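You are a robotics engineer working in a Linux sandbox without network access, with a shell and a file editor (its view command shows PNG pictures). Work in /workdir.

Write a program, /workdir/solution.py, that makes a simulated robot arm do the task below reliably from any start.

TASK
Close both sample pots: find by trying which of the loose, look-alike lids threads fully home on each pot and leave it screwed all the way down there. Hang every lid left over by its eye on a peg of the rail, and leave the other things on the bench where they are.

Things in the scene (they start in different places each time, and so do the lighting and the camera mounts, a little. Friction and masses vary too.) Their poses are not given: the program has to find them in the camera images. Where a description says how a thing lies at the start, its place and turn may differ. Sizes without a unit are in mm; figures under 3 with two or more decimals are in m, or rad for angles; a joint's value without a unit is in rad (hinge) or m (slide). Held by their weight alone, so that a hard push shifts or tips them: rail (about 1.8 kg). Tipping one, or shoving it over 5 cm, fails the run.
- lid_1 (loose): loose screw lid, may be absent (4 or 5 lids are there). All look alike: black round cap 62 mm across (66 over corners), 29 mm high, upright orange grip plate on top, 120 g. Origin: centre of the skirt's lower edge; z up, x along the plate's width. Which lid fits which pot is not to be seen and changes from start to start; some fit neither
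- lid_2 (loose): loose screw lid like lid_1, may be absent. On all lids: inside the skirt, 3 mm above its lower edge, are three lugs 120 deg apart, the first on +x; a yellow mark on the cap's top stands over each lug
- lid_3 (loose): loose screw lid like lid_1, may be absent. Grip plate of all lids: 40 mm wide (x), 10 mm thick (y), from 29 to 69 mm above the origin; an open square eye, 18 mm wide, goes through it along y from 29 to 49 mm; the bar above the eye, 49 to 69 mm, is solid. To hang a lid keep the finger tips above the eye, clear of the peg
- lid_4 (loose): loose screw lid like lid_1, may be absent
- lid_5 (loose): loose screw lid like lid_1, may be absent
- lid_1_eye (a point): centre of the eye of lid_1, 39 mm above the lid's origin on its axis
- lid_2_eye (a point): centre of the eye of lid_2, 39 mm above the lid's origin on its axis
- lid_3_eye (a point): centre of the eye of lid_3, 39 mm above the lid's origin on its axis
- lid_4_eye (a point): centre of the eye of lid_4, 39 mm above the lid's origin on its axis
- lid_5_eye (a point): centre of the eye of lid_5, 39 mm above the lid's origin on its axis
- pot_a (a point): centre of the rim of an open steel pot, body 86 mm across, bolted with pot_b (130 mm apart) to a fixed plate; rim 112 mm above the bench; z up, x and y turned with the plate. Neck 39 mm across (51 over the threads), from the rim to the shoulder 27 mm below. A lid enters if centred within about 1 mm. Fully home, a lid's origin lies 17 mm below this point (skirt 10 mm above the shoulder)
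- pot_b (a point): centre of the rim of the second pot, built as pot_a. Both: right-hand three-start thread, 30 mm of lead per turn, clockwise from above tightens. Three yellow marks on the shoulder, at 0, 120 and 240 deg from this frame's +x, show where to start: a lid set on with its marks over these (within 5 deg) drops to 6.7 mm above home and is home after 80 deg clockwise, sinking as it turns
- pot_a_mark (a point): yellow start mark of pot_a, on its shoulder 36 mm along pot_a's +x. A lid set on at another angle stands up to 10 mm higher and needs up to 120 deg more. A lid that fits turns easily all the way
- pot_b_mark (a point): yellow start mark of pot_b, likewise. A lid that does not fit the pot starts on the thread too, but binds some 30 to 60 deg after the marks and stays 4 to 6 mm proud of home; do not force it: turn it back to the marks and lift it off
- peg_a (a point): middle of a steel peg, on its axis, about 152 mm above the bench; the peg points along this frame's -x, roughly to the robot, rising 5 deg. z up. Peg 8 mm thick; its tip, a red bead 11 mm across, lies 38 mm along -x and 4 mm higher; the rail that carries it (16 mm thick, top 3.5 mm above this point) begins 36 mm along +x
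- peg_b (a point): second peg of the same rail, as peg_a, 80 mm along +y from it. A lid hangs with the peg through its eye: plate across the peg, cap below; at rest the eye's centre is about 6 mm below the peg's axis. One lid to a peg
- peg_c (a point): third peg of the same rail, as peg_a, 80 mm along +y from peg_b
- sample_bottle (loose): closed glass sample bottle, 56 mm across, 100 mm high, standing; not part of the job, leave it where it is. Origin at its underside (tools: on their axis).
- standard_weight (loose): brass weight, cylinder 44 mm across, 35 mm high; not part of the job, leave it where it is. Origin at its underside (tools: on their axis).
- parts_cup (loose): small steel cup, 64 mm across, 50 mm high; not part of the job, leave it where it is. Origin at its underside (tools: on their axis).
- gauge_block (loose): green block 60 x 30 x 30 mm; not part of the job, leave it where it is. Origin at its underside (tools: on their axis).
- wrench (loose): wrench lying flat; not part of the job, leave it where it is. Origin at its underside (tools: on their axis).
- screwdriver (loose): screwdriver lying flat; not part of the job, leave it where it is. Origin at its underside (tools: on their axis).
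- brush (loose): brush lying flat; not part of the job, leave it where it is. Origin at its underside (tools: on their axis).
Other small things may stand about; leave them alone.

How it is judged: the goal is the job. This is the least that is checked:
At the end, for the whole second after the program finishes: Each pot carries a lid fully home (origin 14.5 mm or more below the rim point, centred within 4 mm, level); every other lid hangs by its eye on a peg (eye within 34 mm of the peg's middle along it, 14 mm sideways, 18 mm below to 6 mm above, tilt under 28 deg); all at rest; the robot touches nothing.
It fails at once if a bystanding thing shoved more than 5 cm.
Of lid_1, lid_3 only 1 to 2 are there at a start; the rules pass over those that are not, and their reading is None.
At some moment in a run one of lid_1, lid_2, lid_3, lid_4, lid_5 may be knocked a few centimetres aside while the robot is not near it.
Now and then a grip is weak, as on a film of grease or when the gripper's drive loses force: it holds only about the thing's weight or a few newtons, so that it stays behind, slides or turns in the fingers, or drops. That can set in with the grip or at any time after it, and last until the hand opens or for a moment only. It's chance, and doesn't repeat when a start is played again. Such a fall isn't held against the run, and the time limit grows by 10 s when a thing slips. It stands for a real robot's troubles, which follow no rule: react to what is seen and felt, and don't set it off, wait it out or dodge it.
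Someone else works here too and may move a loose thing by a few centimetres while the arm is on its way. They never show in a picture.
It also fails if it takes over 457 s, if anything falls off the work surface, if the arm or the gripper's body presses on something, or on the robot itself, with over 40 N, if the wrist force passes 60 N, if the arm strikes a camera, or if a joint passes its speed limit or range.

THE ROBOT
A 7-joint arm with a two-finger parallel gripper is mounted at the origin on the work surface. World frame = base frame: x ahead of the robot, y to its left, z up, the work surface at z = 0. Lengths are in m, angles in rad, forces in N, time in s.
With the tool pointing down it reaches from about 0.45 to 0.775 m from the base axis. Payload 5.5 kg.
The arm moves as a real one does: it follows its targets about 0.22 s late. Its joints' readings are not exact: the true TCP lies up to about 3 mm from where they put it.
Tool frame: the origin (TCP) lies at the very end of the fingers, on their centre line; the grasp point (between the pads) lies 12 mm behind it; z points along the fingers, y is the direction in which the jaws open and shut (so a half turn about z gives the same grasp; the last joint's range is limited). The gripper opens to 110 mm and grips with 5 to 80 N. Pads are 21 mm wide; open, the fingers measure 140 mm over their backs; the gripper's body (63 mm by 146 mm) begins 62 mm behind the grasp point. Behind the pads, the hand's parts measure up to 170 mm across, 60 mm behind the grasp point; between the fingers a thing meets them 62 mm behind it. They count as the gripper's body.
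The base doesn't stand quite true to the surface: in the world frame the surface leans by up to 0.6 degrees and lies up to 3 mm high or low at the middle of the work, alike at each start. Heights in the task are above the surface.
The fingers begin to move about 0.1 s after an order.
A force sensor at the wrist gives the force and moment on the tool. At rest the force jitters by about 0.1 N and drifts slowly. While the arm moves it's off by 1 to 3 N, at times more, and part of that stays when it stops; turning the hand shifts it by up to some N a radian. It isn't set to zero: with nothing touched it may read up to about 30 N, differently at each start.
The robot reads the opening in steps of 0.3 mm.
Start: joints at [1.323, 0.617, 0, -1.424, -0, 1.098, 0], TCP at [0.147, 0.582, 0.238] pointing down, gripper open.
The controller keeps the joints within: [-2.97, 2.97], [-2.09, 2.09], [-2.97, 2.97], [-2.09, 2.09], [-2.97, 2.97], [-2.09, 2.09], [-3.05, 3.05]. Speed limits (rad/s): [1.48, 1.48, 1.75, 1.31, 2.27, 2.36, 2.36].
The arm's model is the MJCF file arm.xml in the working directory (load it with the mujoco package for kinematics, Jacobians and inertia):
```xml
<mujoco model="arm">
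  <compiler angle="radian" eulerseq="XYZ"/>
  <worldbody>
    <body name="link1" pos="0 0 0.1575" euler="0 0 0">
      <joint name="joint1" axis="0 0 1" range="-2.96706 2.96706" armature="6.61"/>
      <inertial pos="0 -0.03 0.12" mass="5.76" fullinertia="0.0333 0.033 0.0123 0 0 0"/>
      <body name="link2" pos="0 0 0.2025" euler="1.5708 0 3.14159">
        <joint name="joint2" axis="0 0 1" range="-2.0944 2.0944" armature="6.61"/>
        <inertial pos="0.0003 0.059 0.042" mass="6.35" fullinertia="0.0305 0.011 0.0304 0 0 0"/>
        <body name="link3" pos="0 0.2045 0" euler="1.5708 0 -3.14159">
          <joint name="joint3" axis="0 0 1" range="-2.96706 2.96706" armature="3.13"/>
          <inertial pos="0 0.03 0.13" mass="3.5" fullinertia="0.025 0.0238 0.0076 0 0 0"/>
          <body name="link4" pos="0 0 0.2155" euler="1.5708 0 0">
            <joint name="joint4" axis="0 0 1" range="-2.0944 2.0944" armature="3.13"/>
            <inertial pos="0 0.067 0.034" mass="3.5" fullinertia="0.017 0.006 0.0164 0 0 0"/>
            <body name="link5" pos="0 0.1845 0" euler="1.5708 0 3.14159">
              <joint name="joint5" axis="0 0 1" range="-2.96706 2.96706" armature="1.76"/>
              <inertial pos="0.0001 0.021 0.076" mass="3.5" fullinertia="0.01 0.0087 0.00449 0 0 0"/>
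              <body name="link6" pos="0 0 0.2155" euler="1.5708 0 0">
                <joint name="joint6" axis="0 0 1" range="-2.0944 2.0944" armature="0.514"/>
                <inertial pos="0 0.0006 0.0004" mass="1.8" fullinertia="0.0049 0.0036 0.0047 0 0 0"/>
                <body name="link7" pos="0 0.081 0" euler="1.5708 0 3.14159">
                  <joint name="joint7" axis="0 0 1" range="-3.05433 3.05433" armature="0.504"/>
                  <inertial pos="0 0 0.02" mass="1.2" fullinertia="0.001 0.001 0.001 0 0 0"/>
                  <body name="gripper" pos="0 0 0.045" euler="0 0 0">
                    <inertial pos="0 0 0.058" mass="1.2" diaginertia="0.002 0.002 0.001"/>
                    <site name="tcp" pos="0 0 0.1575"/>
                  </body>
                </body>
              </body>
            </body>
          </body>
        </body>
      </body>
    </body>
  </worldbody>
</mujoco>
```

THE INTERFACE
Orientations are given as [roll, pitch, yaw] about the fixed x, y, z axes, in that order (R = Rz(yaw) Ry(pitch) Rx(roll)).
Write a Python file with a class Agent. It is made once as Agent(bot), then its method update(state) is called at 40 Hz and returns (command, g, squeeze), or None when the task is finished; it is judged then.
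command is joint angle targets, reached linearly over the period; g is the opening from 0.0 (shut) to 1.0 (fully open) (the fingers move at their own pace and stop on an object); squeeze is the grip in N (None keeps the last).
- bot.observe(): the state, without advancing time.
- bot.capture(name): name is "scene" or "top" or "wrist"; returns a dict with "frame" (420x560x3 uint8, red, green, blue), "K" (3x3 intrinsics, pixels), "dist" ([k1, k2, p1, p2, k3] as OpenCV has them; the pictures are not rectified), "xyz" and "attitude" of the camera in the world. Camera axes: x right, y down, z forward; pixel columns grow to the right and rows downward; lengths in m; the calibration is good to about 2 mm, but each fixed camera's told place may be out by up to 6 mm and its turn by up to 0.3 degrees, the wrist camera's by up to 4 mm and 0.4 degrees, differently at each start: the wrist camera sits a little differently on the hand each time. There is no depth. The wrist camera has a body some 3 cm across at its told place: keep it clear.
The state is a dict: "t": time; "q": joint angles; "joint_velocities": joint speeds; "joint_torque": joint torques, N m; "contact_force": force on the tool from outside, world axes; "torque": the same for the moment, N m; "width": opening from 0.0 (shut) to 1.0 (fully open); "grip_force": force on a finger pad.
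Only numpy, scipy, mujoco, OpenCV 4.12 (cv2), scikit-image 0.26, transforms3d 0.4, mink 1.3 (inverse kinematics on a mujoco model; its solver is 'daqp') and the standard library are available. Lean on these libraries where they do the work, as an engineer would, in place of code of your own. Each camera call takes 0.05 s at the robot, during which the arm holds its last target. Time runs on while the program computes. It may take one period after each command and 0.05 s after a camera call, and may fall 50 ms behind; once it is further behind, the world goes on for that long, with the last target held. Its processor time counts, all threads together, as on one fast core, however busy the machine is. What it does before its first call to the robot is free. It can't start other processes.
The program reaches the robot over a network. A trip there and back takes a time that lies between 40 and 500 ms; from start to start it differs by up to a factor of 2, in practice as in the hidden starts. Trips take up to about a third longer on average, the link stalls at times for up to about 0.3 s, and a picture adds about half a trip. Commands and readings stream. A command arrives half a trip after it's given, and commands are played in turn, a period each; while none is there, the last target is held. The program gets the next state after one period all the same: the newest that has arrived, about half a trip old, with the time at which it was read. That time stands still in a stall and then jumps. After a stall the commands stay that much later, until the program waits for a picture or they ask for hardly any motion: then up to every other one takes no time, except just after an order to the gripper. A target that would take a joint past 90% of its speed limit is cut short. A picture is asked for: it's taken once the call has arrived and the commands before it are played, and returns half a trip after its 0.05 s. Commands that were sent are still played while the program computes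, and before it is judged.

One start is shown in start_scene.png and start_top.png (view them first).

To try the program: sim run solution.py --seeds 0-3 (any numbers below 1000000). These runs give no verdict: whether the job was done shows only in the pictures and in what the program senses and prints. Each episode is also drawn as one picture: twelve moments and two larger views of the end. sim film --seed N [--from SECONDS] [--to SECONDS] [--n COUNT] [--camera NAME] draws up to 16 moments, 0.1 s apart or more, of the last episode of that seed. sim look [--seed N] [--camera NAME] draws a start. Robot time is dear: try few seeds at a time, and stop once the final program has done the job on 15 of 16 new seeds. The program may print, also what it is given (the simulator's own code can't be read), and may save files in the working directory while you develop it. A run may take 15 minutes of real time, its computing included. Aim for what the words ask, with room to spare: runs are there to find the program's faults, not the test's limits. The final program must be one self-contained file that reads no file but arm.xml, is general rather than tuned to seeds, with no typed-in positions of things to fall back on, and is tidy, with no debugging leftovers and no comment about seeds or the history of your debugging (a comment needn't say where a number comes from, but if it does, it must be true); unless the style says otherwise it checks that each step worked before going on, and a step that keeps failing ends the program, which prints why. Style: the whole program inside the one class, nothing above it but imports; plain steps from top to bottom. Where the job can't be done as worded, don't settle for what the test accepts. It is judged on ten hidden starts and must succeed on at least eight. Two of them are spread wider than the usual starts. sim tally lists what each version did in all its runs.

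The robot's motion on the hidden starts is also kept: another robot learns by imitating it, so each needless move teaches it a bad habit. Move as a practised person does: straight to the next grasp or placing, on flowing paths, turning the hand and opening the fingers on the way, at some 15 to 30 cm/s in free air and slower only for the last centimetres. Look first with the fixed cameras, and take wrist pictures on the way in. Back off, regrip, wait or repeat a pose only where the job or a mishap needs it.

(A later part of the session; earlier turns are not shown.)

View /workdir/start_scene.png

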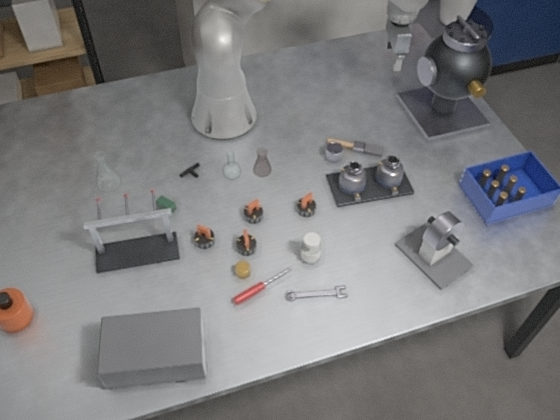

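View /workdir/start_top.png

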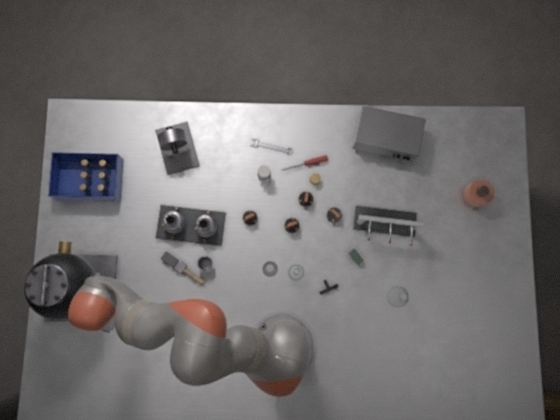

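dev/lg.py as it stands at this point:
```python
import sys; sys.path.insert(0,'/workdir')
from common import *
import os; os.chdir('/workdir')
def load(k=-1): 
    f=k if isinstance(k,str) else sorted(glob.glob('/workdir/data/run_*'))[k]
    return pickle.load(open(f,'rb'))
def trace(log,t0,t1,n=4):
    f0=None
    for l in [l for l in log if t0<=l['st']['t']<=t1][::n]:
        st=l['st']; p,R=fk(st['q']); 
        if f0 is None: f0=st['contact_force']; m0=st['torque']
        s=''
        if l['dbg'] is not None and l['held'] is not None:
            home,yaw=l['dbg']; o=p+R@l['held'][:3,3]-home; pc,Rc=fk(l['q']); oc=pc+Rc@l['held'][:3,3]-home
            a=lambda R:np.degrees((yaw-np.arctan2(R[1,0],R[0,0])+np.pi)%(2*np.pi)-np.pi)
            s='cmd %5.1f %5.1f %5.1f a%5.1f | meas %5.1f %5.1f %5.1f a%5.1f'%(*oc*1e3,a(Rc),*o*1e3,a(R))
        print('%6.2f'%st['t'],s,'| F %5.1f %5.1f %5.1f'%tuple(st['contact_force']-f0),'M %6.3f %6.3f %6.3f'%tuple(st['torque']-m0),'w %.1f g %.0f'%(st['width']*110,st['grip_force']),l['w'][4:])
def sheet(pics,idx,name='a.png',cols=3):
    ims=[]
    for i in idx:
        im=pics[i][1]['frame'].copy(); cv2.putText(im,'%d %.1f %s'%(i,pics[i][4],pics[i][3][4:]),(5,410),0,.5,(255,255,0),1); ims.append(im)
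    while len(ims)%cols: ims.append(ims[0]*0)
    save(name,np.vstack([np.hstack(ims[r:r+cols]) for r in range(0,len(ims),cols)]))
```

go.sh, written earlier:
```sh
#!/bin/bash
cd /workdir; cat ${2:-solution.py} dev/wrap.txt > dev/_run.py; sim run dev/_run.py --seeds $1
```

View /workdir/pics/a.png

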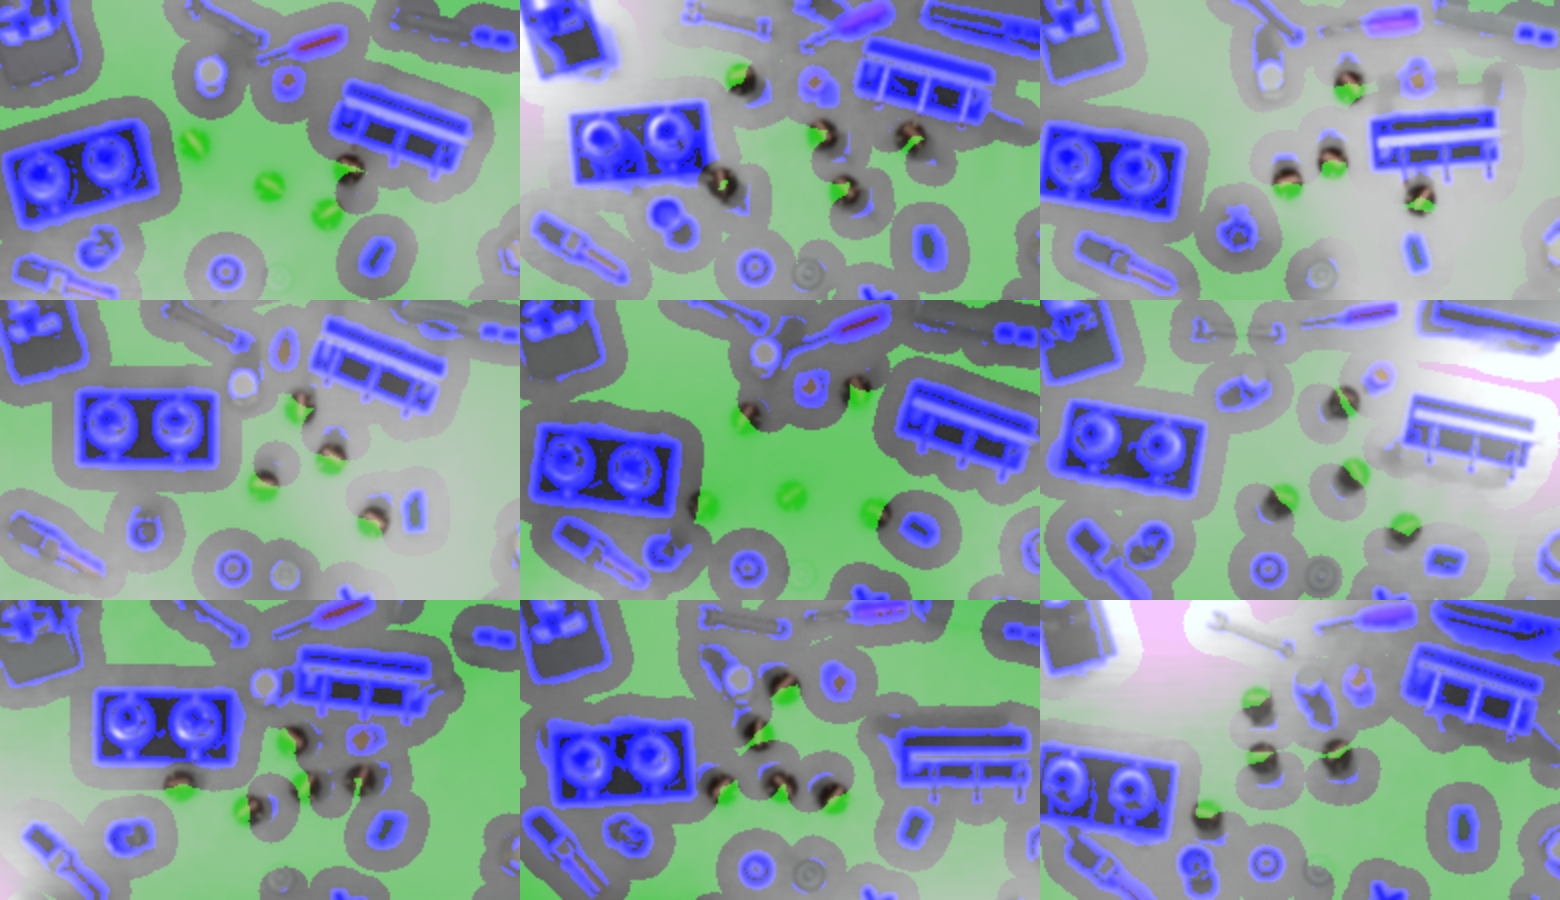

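```bash
cd /workdir; dev/go.sh 0
```

```text
seed 0: ran (69.77 s, 0.87 s of it while the program computed)
  peaks (forces smoothed over 0.04 s; joint_speed as a share of its limit): {'wrist_N': 21.56, 'joint_speed': 0.75}; upsets: ['lid_2 knocked at 59.3 s']
  printed:
    pots [0, 1, 3, 5] [ 534.3  322.   111.4    1.7    2.7 -184.1    0.     0.1   -0.2    2.9    1.4    0.4] [ 0.3  0.1 -0.3 -0.1 -0.1  0.2  0.1 -0.1]
    lid [  424.6318   161.242     -0.8832     0.6128    -0.0984 -2280.1795] [-1.3682 -2.758  -0.8832] 2 0.21
    pots [1, 2] [ 535.5  321.2  111.     1.     0.2 -182.7    0.7   -1.1   -0.6    3.7    0.2   -0.2] [ 0.  -0.1 -0.   0.2]
    hold [-3.1383 -2.4002  0.1328] pitch 0.0 [-0.   0.5  0.  -0.5] near 0.2 (0.36) far 0.1
    seat 7.4 [-0.6798 -0.1149  4.6676]
    bottomed [103.6     89.9232] 0.9
    tight [121.1    113.4157] -0.0 [-6.5108  2.6958 -3.6598]
    lid [ 540.2443   73.6771   -1.0519   -1.1118   -0.1158 2606.0268] [-5.7557 -6.3229 -1.0519] 2 0.44
    pots [3, 5] [ 536.6  322.   111.     1.6    0.9 -194.7    0.5   -2.6   -0.9    2.1   -4.6    8.2] [-0.2  0.2  0.  -0.1]
    hold [-1.9133 -1.283  -0.2446] pitch 0.4 [-0.   0.1  0.  -0.1] near -0.9 (0.28) far -0.1
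    seat 7.0 [-0.9529 -1.0086  9.8551]
    bottomed [35.7    21.7954] 6.2
    tight [54.25   45.5417] 5.6 [-0.161  -0.3253 -5.5368]
    rail [(0, 93), (1, 97)] [ 525.0065 -318.1421  151.0858   29.9062] [-4.9935 -2.1421 -0.3629 29.9062]
    hold [-1.9341 -1.2859 -0.1744] pitch 0.7 [ 0.1 -0.1 -0.1  0.2] near -0.7 (0.39) far -0.3
    lid [434.6162 -36.501   -1.8354   0.8747  -0.0754 951.8956] [-3.3838 -0.501  -1.8354] 2 0.28
    pots [3, 4, 5] [ 536.7  322.2  111.1    0.2   -1.2 -195.8    0.3   -2.1   -0.8    4.6   -4.8    9.4] [-0.3 -0.1  0.4 -0.1 -0.2  0.2]
    hold [-1.5234 -1.276   0.1231] pitch -0.2 [-0. -0.] near -3.1 (0.21) far 0.1
    seat 6.8 [-1.1381 -0.9264  4.769 ]
    bottomed [101.5     87.8296] 0.4
    tight [119.35   112.3878] 0.1 [-0.3986  0.3124 -4.1603]
    lid [ 542.6287  -59.2001   -1.2132   -1.3787   -0.1944 3068.7451] [-3.3713 -3.2001 -1.2132] 2 0.3
    rail [(1, 98), (2, 82)] [ 522.3824 -318.163   152.1249   31.6485] [-2.6242 -0.0209  1.0391  1.7423]
    hold [-1.2655 -1.3139 -0.1155] pitch -0.0 [-0.  -0.2  0.   0.2] near -2.1 (0.65) far 0.0
    Done: both pots are closed and the other lids hang on the rail.
    saved /workdir/data/run_1799220410.19.pkl t 67.825
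seed 0 drawn, picture: /workdir/pics/film_28_0.png
1 run
```

View /workdir/pics/film_28_0.png

```bash
cd /workdir/dev; python -c "
from lg import *
log,pics=load(); print([(p[4],p[3]) for p in pics]); sheet(pics,range(5,len(pics))); trace(log,25,35,6)"
```

View /workdir/pics/a.png

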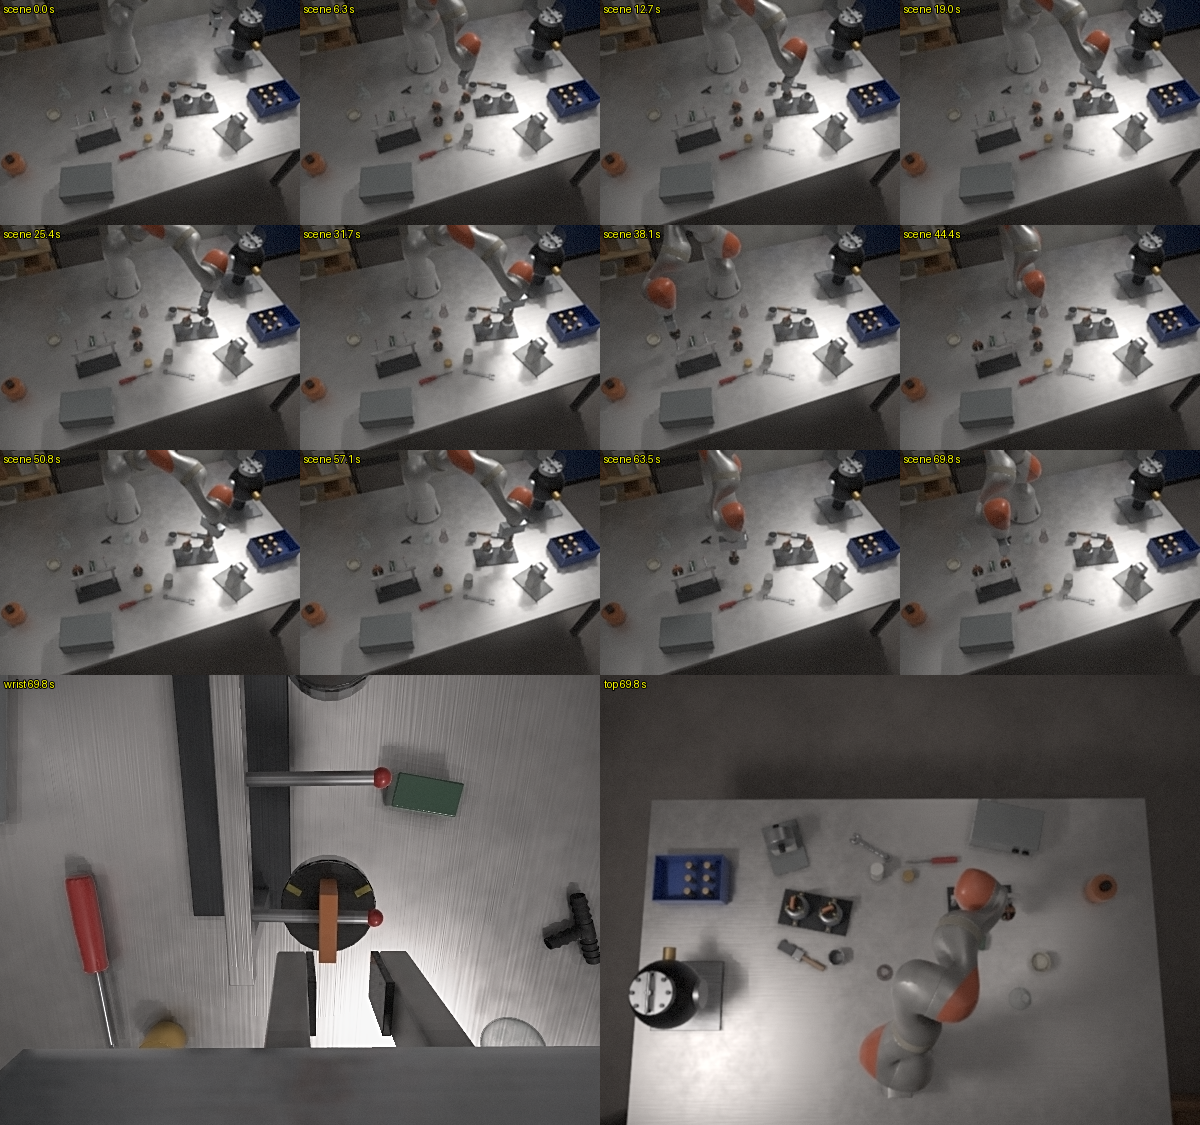

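```text
[(0.2667, 'job/survey'), (0.7417, 'job/survey'), (3.9667, 'job/look_at_pots'), (5.6, 'job/pick/look_at'), (8.9583, 'job/put_away/bring_to'), (20.025, 'job/pick/look_at'), (24.4, 'job/put_away/bring_to'), (37.4667, 'job/put_away/hang'), (41.2833, 'job/put_away/hang'), (43.4917, 'job/pick/look_at'), (48.1083, 'job/put_away/bring_to'), (60.4417, 'job/pick/look_at'), (64.4333, 'job/put_away/hang'), (68.2583, 'job/put_away/hang')]
 25.00 cmd  24.6  96.8  74.7 a  0.5 | meas  23.0  37.6 100.2 a  0.0 | F   0.0   0.0   0.0 M  0.000  0.000  0.000 w 9.9 g 16 put_away/bring_to/travel/move/step
 25.12 cmd  25.1 115.2  57.5 a  0.6 | meas  23.4  47.9  99.8 a  0.1 | F  -0.1   0.4   0.3 M  0.028  0.009 -0.007 w 9.9 g 16 put_away/bring_to/travel/move/step
 25.29 cmd  25.4 126.9  43.7 a  0.7 | meas  24.1  69.3  93.8 a  0.3 | F   0.3   1.7   1.3 M  0.119 -0.001 -0.001 w 9.9 g 16 put_away/bring_to/travel/move/step
 25.42 cmd  25.5 128.5  35.8 a  0.7 | meas  24.6  85.5  83.3 a  0.4 | F   0.0   2.5   0.5 M  0.116 -0.003 -0.002 w 9.9 g 16 put_away/bring_to/travel/move/step
 25.58 cmd  25.5 128.5  30.4 a  0.7 | meas  25.1 106.2  65.5 a  0.5 | F   1.4   1.7  -0.5 M  0.145 -0.018 -0.001 w 9.9 g 16 put_away/bring_to/travel/move/step
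 25.74 cmd  25.5 128.5  25.9 a  0.7 | meas  25.3 121.0  50.0 a  0.6 | F  -0.1   3.1   0.1 M  0.192 -0.012  0.005 w 9.9 g 16 put_away/bring_to/travel/move/step
 25.89 cmd  25.5 128.5  22.7 a  0.7 | meas  25.4 126.6  39.8 a  0.7 | F   0.1   2.3  -0.2 M  0.136 -0.000 -0.004 w 9.9 g 16 put_away/bring_to/travel/move/step
 26.04 cmd  25.5 128.5  22.1 a  0.7 | meas  25.4 128.0  33.0 a  0.7 | F   0.1   1.6   0.3 M  0.129 -0.013 -0.003 w 9.9 g 16 put_away/bring_to/travel/move/step
 26.19 cmd  -0.0  -0.0  20.3 a -0.0 | meas  -0.0  -0.1  27.8 a -0.0 | F  -0.3   1.5  -0.3 M  0.108 -0.005  0.001 w 9.9 g 16 put_away/set_on/step
 26.33 cmd  -0.0  -0.0  18.7 a -0.0 | meas  -0.1  -0.1  24.3 a -0.0 | F   0.2   1.5  -0.2 M  0.110  0.001 -0.008 w 9.9 g 16 put_away/set_on/step
 26.48 cmd  -0.0  -0.0  17.0 a -0.0 | meas  -0.0  -0.0  22.4 a  0.0 | F  -0.0   1.4   0.2 M  0.101  0.006 -0.013 w 9.9 g 16 put_away/set_on/step
 26.64 cmd  -0.0  -0.0  15.4 a -0.0 | meas  -0.0  -0.0  20.8 a  0.0 | F  -0.0   1.7  -0.0 M  0.107  0.003 -0.002 w 9.9 g 16 put_away/set_on/step
 26.79 cmd  -0.0  -0.0  13.7 a -0.0 | meas  -0.0  -0.0  19.2 a  0.0 | F   0.0   1.5   0.0 M  0.103 -0.010 -0.005 w 9.9 g 16 put_away/set_on/step
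 26.92 cmd  -0.0  -0.0  12.1 a -0.0 | meas  -0.0  -0.0  17.9 a -0.0 | F   0.1   1.6   0.0 M  0.107 -0.004 -0.002 w 9.9 g 16 put_away/set_on/step
 26.92 cmd  -0.0  -0.0  10.4 a -0.0 | meas  -0.0  -0.0  17.9 a -0.0 | F   0.1   1.6   0.0 M  0.107 -0.004 -0.002 w 9.9 g 16 put_away/set_on/step
 27.24 cmd  -0.0  -0.0   9.2 a -0.0 | meas  -0.0  -0.0  14.5 a  0.0 | F   0.4   2.0  -0.0 M  0.124 -0.012 -0.011 w 9.9 g 16 put_away/set_on/step
 27.36 cmd  -0.0  -0.0   8.7 a -0.0 | meas  -0.0  -0.0  13.9 a -0.0 | F   0.4   1.8  -0.1 M  0.117 -0.016  0.003 w 9.9 g 16 put_away/set_on/step
 27.52 cmd  -0.0  -0.0   8.3 a -0.0 | meas  -0.0  -0.0  12.8 a  0.0 | F   0.4   2.0   0.4 M  0.120 -0.010  0.002 w 9.9 g 16 put_away/set_on/step
 27.69 cmd  -0.0  -0.0   7.8 a -0.0 | meas  -0.0  -0.0  11.1 a -0.0 | F   0.1   1.8  -0.1 M  0.123 -0.003 -0.001 w 9.9 g 16 put_away/set_on/step
 27.82 cmd  -0.0  -0.0   7.4 a -0.0 | meas  -0.0  -0.0   9.9 a  0.0 | F   0.0   1.7   0.1 M  0.112  0.005 -0.006 w 9.9 g 16 put_away/set_on/step
 27.99 cmd  -0.0  -0.0   6.9 a -0.0 | meas  -0.0  -0.0   8.6 a  0.0 | F  -0.2   1.7   0.2 M  0.112  0.005 -0.006 w 9.9 g 16 put_away/set_on/step
 28.11 cmd  -0.0  -0.0   6.5 a -0.0 | meas  -0.0  -0.0   8.1 a -0.0 | F   0.0   1.7   0.2 M  0.104  0.002 -0.010 w 9.9 g 16 put_away/set_on/step
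 28.29 cmd  -0.0  -0.0   6.0 a -0.0 | meas  -0.0  -0.0   7.5 a -0.0 | F  -0.0   1.9   0.2 M  0.115  0.000  0.002 w 9.9 g 16 put_away/set_on/step
 28.42 cmd  -0.0  -0.0   5.6 a -0.0 | meas  -0.0  -0.0   7.1 a  0.0 | F  -0.3   1.6   2.2 M  0.074  0.031 -0.012 w 9.9 g 16 put_away/set_on/step
 28.42 cmd  -0.0  -0.0   5.1 a -0.0 | meas  -0.0  -0.0   7.1 a  0.0 | F  -0.3   1.6   2.2 M  0.074  0.031 -0.012 w 9.9 g 16 put_away/set_on/step
 28.74 cmd   0.0   0.0   7.4 a  2.1 | meas   0.1   0.1   6.6 a  0.0 | F  -1.2   0.7  11.1 M -0.166  0.234 -0.044 w 9.9 g 16 put_away/screw_down/step
 28.88 cmd   0.0   0.0   7.0 a  6.3 | meas   0.2   0.1   6.5 a  0.0 | F  -0.5   1.0  11.1 M -0.107  0.076 -0.051 w 9.9 g 16 put_away/screw_down/step
 29.03 cmd   0.0   0.0   6.7 a 10.5 | meas   0.3   0.2   6.3 a  0.0 | F  -1.5   0.4  18.1 M -0.236  0.270 -0.076 w 9.9 g 16 put_away/screw_down/step
 29.19 cmd   0.0   0.0   6.3 a 14.7 | meas   0.2   0.1   6.8 a  1.3 | F   0.5   1.3   2.7 M  0.096 -0.118  0.005 w 9.9 g 16 put_away/screw_down/step
 29.34 cmd   0.0   0.0   6.0 a 18.9 | meas  -0.0   0.0   6.9 a  4.6 | F   0.1   2.1   0.7 M  0.116 -0.013 -0.008 w 9.9 g 16 put_away/screw_down/step
 29.48 cmd   0.0   0.0   5.6 a 23.1 | meas  -0.0  -0.0   6.8 a  8.3 | F   0.5   1.8   0.1 M  0.105 -0.018  0.002 w 9.9 g 16 put_away/screw_down/step
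 29.62 cmd   0.0   0.0   5.3 a 27.3 | meas  -0.0  -0.0   6.5 a 12.0 | F   0.1   2.2  -0.5 M  0.115 -0.032 -0.003 w 9.9 g 16 put_away/screw_down/step
 29.79 cmd   0.0   0.0   4.9 a 31.5 | meas   0.0   0.0   6.1 a 16.9 | F   0.2   3.0   1.5 M  0.226 -0.065  0.000 w 9.9 g 16 put_away/screw_down/step
 29.92 cmd   0.0   0.0   4.6 a 35.7 | meas   0.1   0.1   6.0 a 20.4 | F   0.5   2.4   3.8 M  0.224 -0.045  0.016 w 9.9 g 16 put_away/screw_down/step
 30.06 cmd   0.0   0.0   6.2 a 37.8 | meas   0.2   0.2   5.8 a 24.4 | F   0.1   1.5   7.8 M  0.192 -0.002  0.037 w 9.9 g 16 put_away/screw_down/step
 30.15 cmd   0.0   0.0   6.2 a 39.9 | meas   0.2   0.2   5.7 a 26.9 | F  -0.3   1.9  10.5 M  0.210  0.026  0.046 w 9.9 g 16 put_away/screw_down/step
 30.38 cmd   0.0   0.0   6.2 a 42.0 | meas   0.3   0.3   5.7 a 33.3 | F   0.9   2.7   9.0 M  0.304 -0.104  0.038 w 9.9 g 16 put_away/screw_down/step
 30.53 cmd   0.0   0.0   6.2 a 44.1 | meas   0.2   0.1   6.0 a 35.8 | F   1.1   1.5   1.7 M  0.204 -0.289  0.008 w 9.9 g 16 put_away/screw_down/step
 30.69 cmd   0.0   0.0   6.2 a 46.2 | meas   0.0  -0.0   6.1 a 37.4 | F   0.6   1.4  -0.7 M  0.053 -0.238  0.025 w 9.9 g 16 put_away/screw_down/step
 30.84 cmd   0.0   0.0   6.2 a 48.3 | meas  -0.1  -0.1   6.1 a 39.3 | F   0.7   1.1  -1.5 M -0.023 -0.155  0.039 w 9.9 g 16 put_away/screw_down/step
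 30.99 cmd   0.0   0.0   6.2 a 50.4 | meas  -0.1  -0.1   6.0 a 41.4 | F   0.1   0.9  -2.5 M -0.037 -0.089  0.066 w 9.9 g 16 put_away/screw_down/step
 31.14 cmd   0.0   0.0   6.2 a 52.5 | meas  -0.2  -0.1   6.0 a 43.4 | F   0.1   1.1  -3.5 M -0.018 -0.053  0.112 w 9.9 g 16 put_away/screw_down/step
 31.29 cmd  -0.0   0.0   6.2 a 54.2 | meas  -0.2  -0.1   5.9 a 45.5 | F  -0.1   1.5  -5.4 M  0.015 -0.024  0.148 w 9.9 g 16 put_away/lift_off/step
 31.44 cmd   0.0   0.0   6.2 a 52.0 | meas  -0.3  -0.1   5.8 a 47.6 | F  -0.3   1.1  -5.9 M  0.031 -0.002  0.201 w 9.9 g 16 put_away/lift_off/step
 31.57 cmd   0.0   0.0   6.2 a 45.6 | meas  -0.3  -0.2   5.8 a 49.4 | F  -0.4   1.3  -6.9 M  0.044  0.024  0.239 w 9.9 g 16 put_away/lift_off/step
 31.73 cmd   0.0   0.0   6.2 a 36.2 | meas  -0.3  -0.2   5.7 a 51.6 | F   0.2   1.3  -9.1 M  0.025 -0.095  0.288 w 9.9 g 16 put_away/lift_off/step
 31.82 cmd   0.0   0.0   6.2 a 25.3 | meas  -0.4  -0.3   5.7 a 52.8 | F   0.3   0.5  -8.6 M -0.078 -0.057  0.306 w 10.1 g 16 put_away/lift_off/step
 32.03 cmd   0.0   0.0   6.7 a 14.6 | meas  -0.3  -0.2   5.7 a 51.6 | F   0.3   1.5  -8.4 M -0.021 -0.147 -0.059 w 9.9 g 16 put_away/lift_off/step
 32.19 cmd   0.0   0.0   7.5 a  6.1 | meas  -0.3  -0.2   5.9 a 45.8 | F  -1.2   0.6  -3.1 M -0.142  0.220 -0.108 w 9.9 g 16 put_away/lift_off/step
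 32.33 cmd   0.0   0.0   7.9 a  1.0 | meas  -0.1  -0.1   6.0 a 39.1 | F  -0.4   0.3  -1.3 M -0.004  0.009 -0.063 w 9.9 g 16 put_away/lift_off/step
 32.49 cmd   0.0  -0.0   8.0 a  0.0 | meas   0.0  -0.0   6.2 a 28.3 | F   0.4   2.4   1.2 M  0.062 -0.021 -0.024 w 9.9 g 16 put_away/lift_off/wait
 32.62 cmd  -0.0  -0.0   8.0 a  0.0 | meas  -0.0  -0.0   6.5 a 19.7 | F   0.2   1.4   0.7 M  0.111 -0.029 -0.014 w 9.9 g 16 put_away/lift_off/move/step
 32.79 cmd  -0.0  -0.0   9.3 a  0.0 | meas  -0.0  -0.0   7.2 a  9.2 | F  -0.0   1.3   0.8 M  0.112 -0.006 -0.003 w 9.9 g 16 put_away/lift_off/move/step
 32.92 cmd  -0.0  -0.0  13.4 a  0.0 | meas  -0.0  -0.0   7.6 a  3.7 | F   0.1   1.5   0.2 M  0.109 -0.007  0.001 w 9.9 g 16 put_away/lift_off/move/step
 33.08 cmd  -0.0  -0.0  22.4 a  0.0 | meas  -0.0  -0.0   7.9 a  0.9 | F   0.4   2.0   0.5 M  0.120 -0.013  0.004 w 9.9 g 16 put_away/lift_off/move/step
 33.24 cmd  -0.0  -0.0  36.3 a  0.0 | meas  -0.1  -0.0   8.8 a  0.2 | F   0.6   1.8  -0.2 M  0.114 -0.012  0.000 w 9.9 g 16 put_away/lift_off/move/step
 33.38 cmd  -0.0  -0.0  44.3 a  0.0 | meas  -0.1  -0.0  11.3 a  0.1 | F   0.3   2.0   0.2 M  0.120 -0.025  0.003 w 9.9 g 16 put_away/lift_off/move/step
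 33.54 cmd  -0.0  -0.1  45.1 a -0.0 | meas  -0.1  -0.1  18.7 a  0.0 | F   0.0   1.4  -0.2 M  0.115 -0.000  0.001 w 9.9 g 16 put_away/hang/travel/move/step
 33.68 cmd  -1.3  -8.2  52.7 a -0.4 | meas  -0.0  -0.0  29.5 a  0.0 | F   0.7   1.6   0.8 M  0.113 -0.012  0.002 w 9.9 g 16 put_away/hang/travel/move/step
 33.84 cmd  -5.2 -33.0  75.7 a -1.7 | meas   0.1   0.1  39.9 a  0.0 | F   0.9   1.5   1.2 M  0.110 -0.018 -0.002 w 9.9 g 30 put_away/hang/travel/move/step
 33.99 cmd -10.1 -63.8  95.7 a -3.4 | meas  -0.1  -0.5  44.1 a -0.0 | F   0.4   2.0  -0.3 M  0.158 -0.016 -0.014 w 9.9 g 30 put_away/hang/travel/move/step
 34.12 cmd -15.9 -100.6  99.8 a -5.3 | meas  -1.2  -6.1  50.2 a -0.4 | F   0.4   3.5  -1.1 M  0.229 -0.018 -0.000 w 9.9 g 30 put_away/hang/travel/move/step
 34.29 cmd -22.0 -139.1  99.8 a -7.3 | meas  -4.1 -27.3  70.1 a -1.5 | F   0.2   2.6   0.0 M  0.173 -0.016 -0.004 w 9.9 g 30 put_away/hang/travel/move/step
 34.42 cmd -28.1 -177.5  99.7 a -9.3 | meas  -7.6 -52.0  87.2 a -2.8 | F  -0.5   1.9   1.3 M  0.161  0.001 -0.001 w 9.9 g 30 put_away/hang/travel/move/step
 34.58 cmd -34.2 -216.0  99.2 a-11.4 | meas -12.8 -86.1  96.6 a -4.5 | F  -0.5   1.7   0.9 M  0.138 -0.006 -0.002 w 9.9 g 30 put_away/hang/travel/move/step
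 34.74 cmd -40.3 -254.4  98.3 a-13.4 | meas -19.3 -127.7  99.3 a -6.7 | F   0.4   2.0   1.2 M  0.123 -0.003 -0.001 w 9.9 g 30 put_away/hang/travel/move/step
 34.88 cmd -46.4 -292.9  97.3 a-15.4 | meas -24.6 -161.4  99.7 a -8.5 | F  -0.4   3.4   0.8 M  0.107  0.011 -0.003 w 9.9 g 30 put_away/hang/travel/move/step
```

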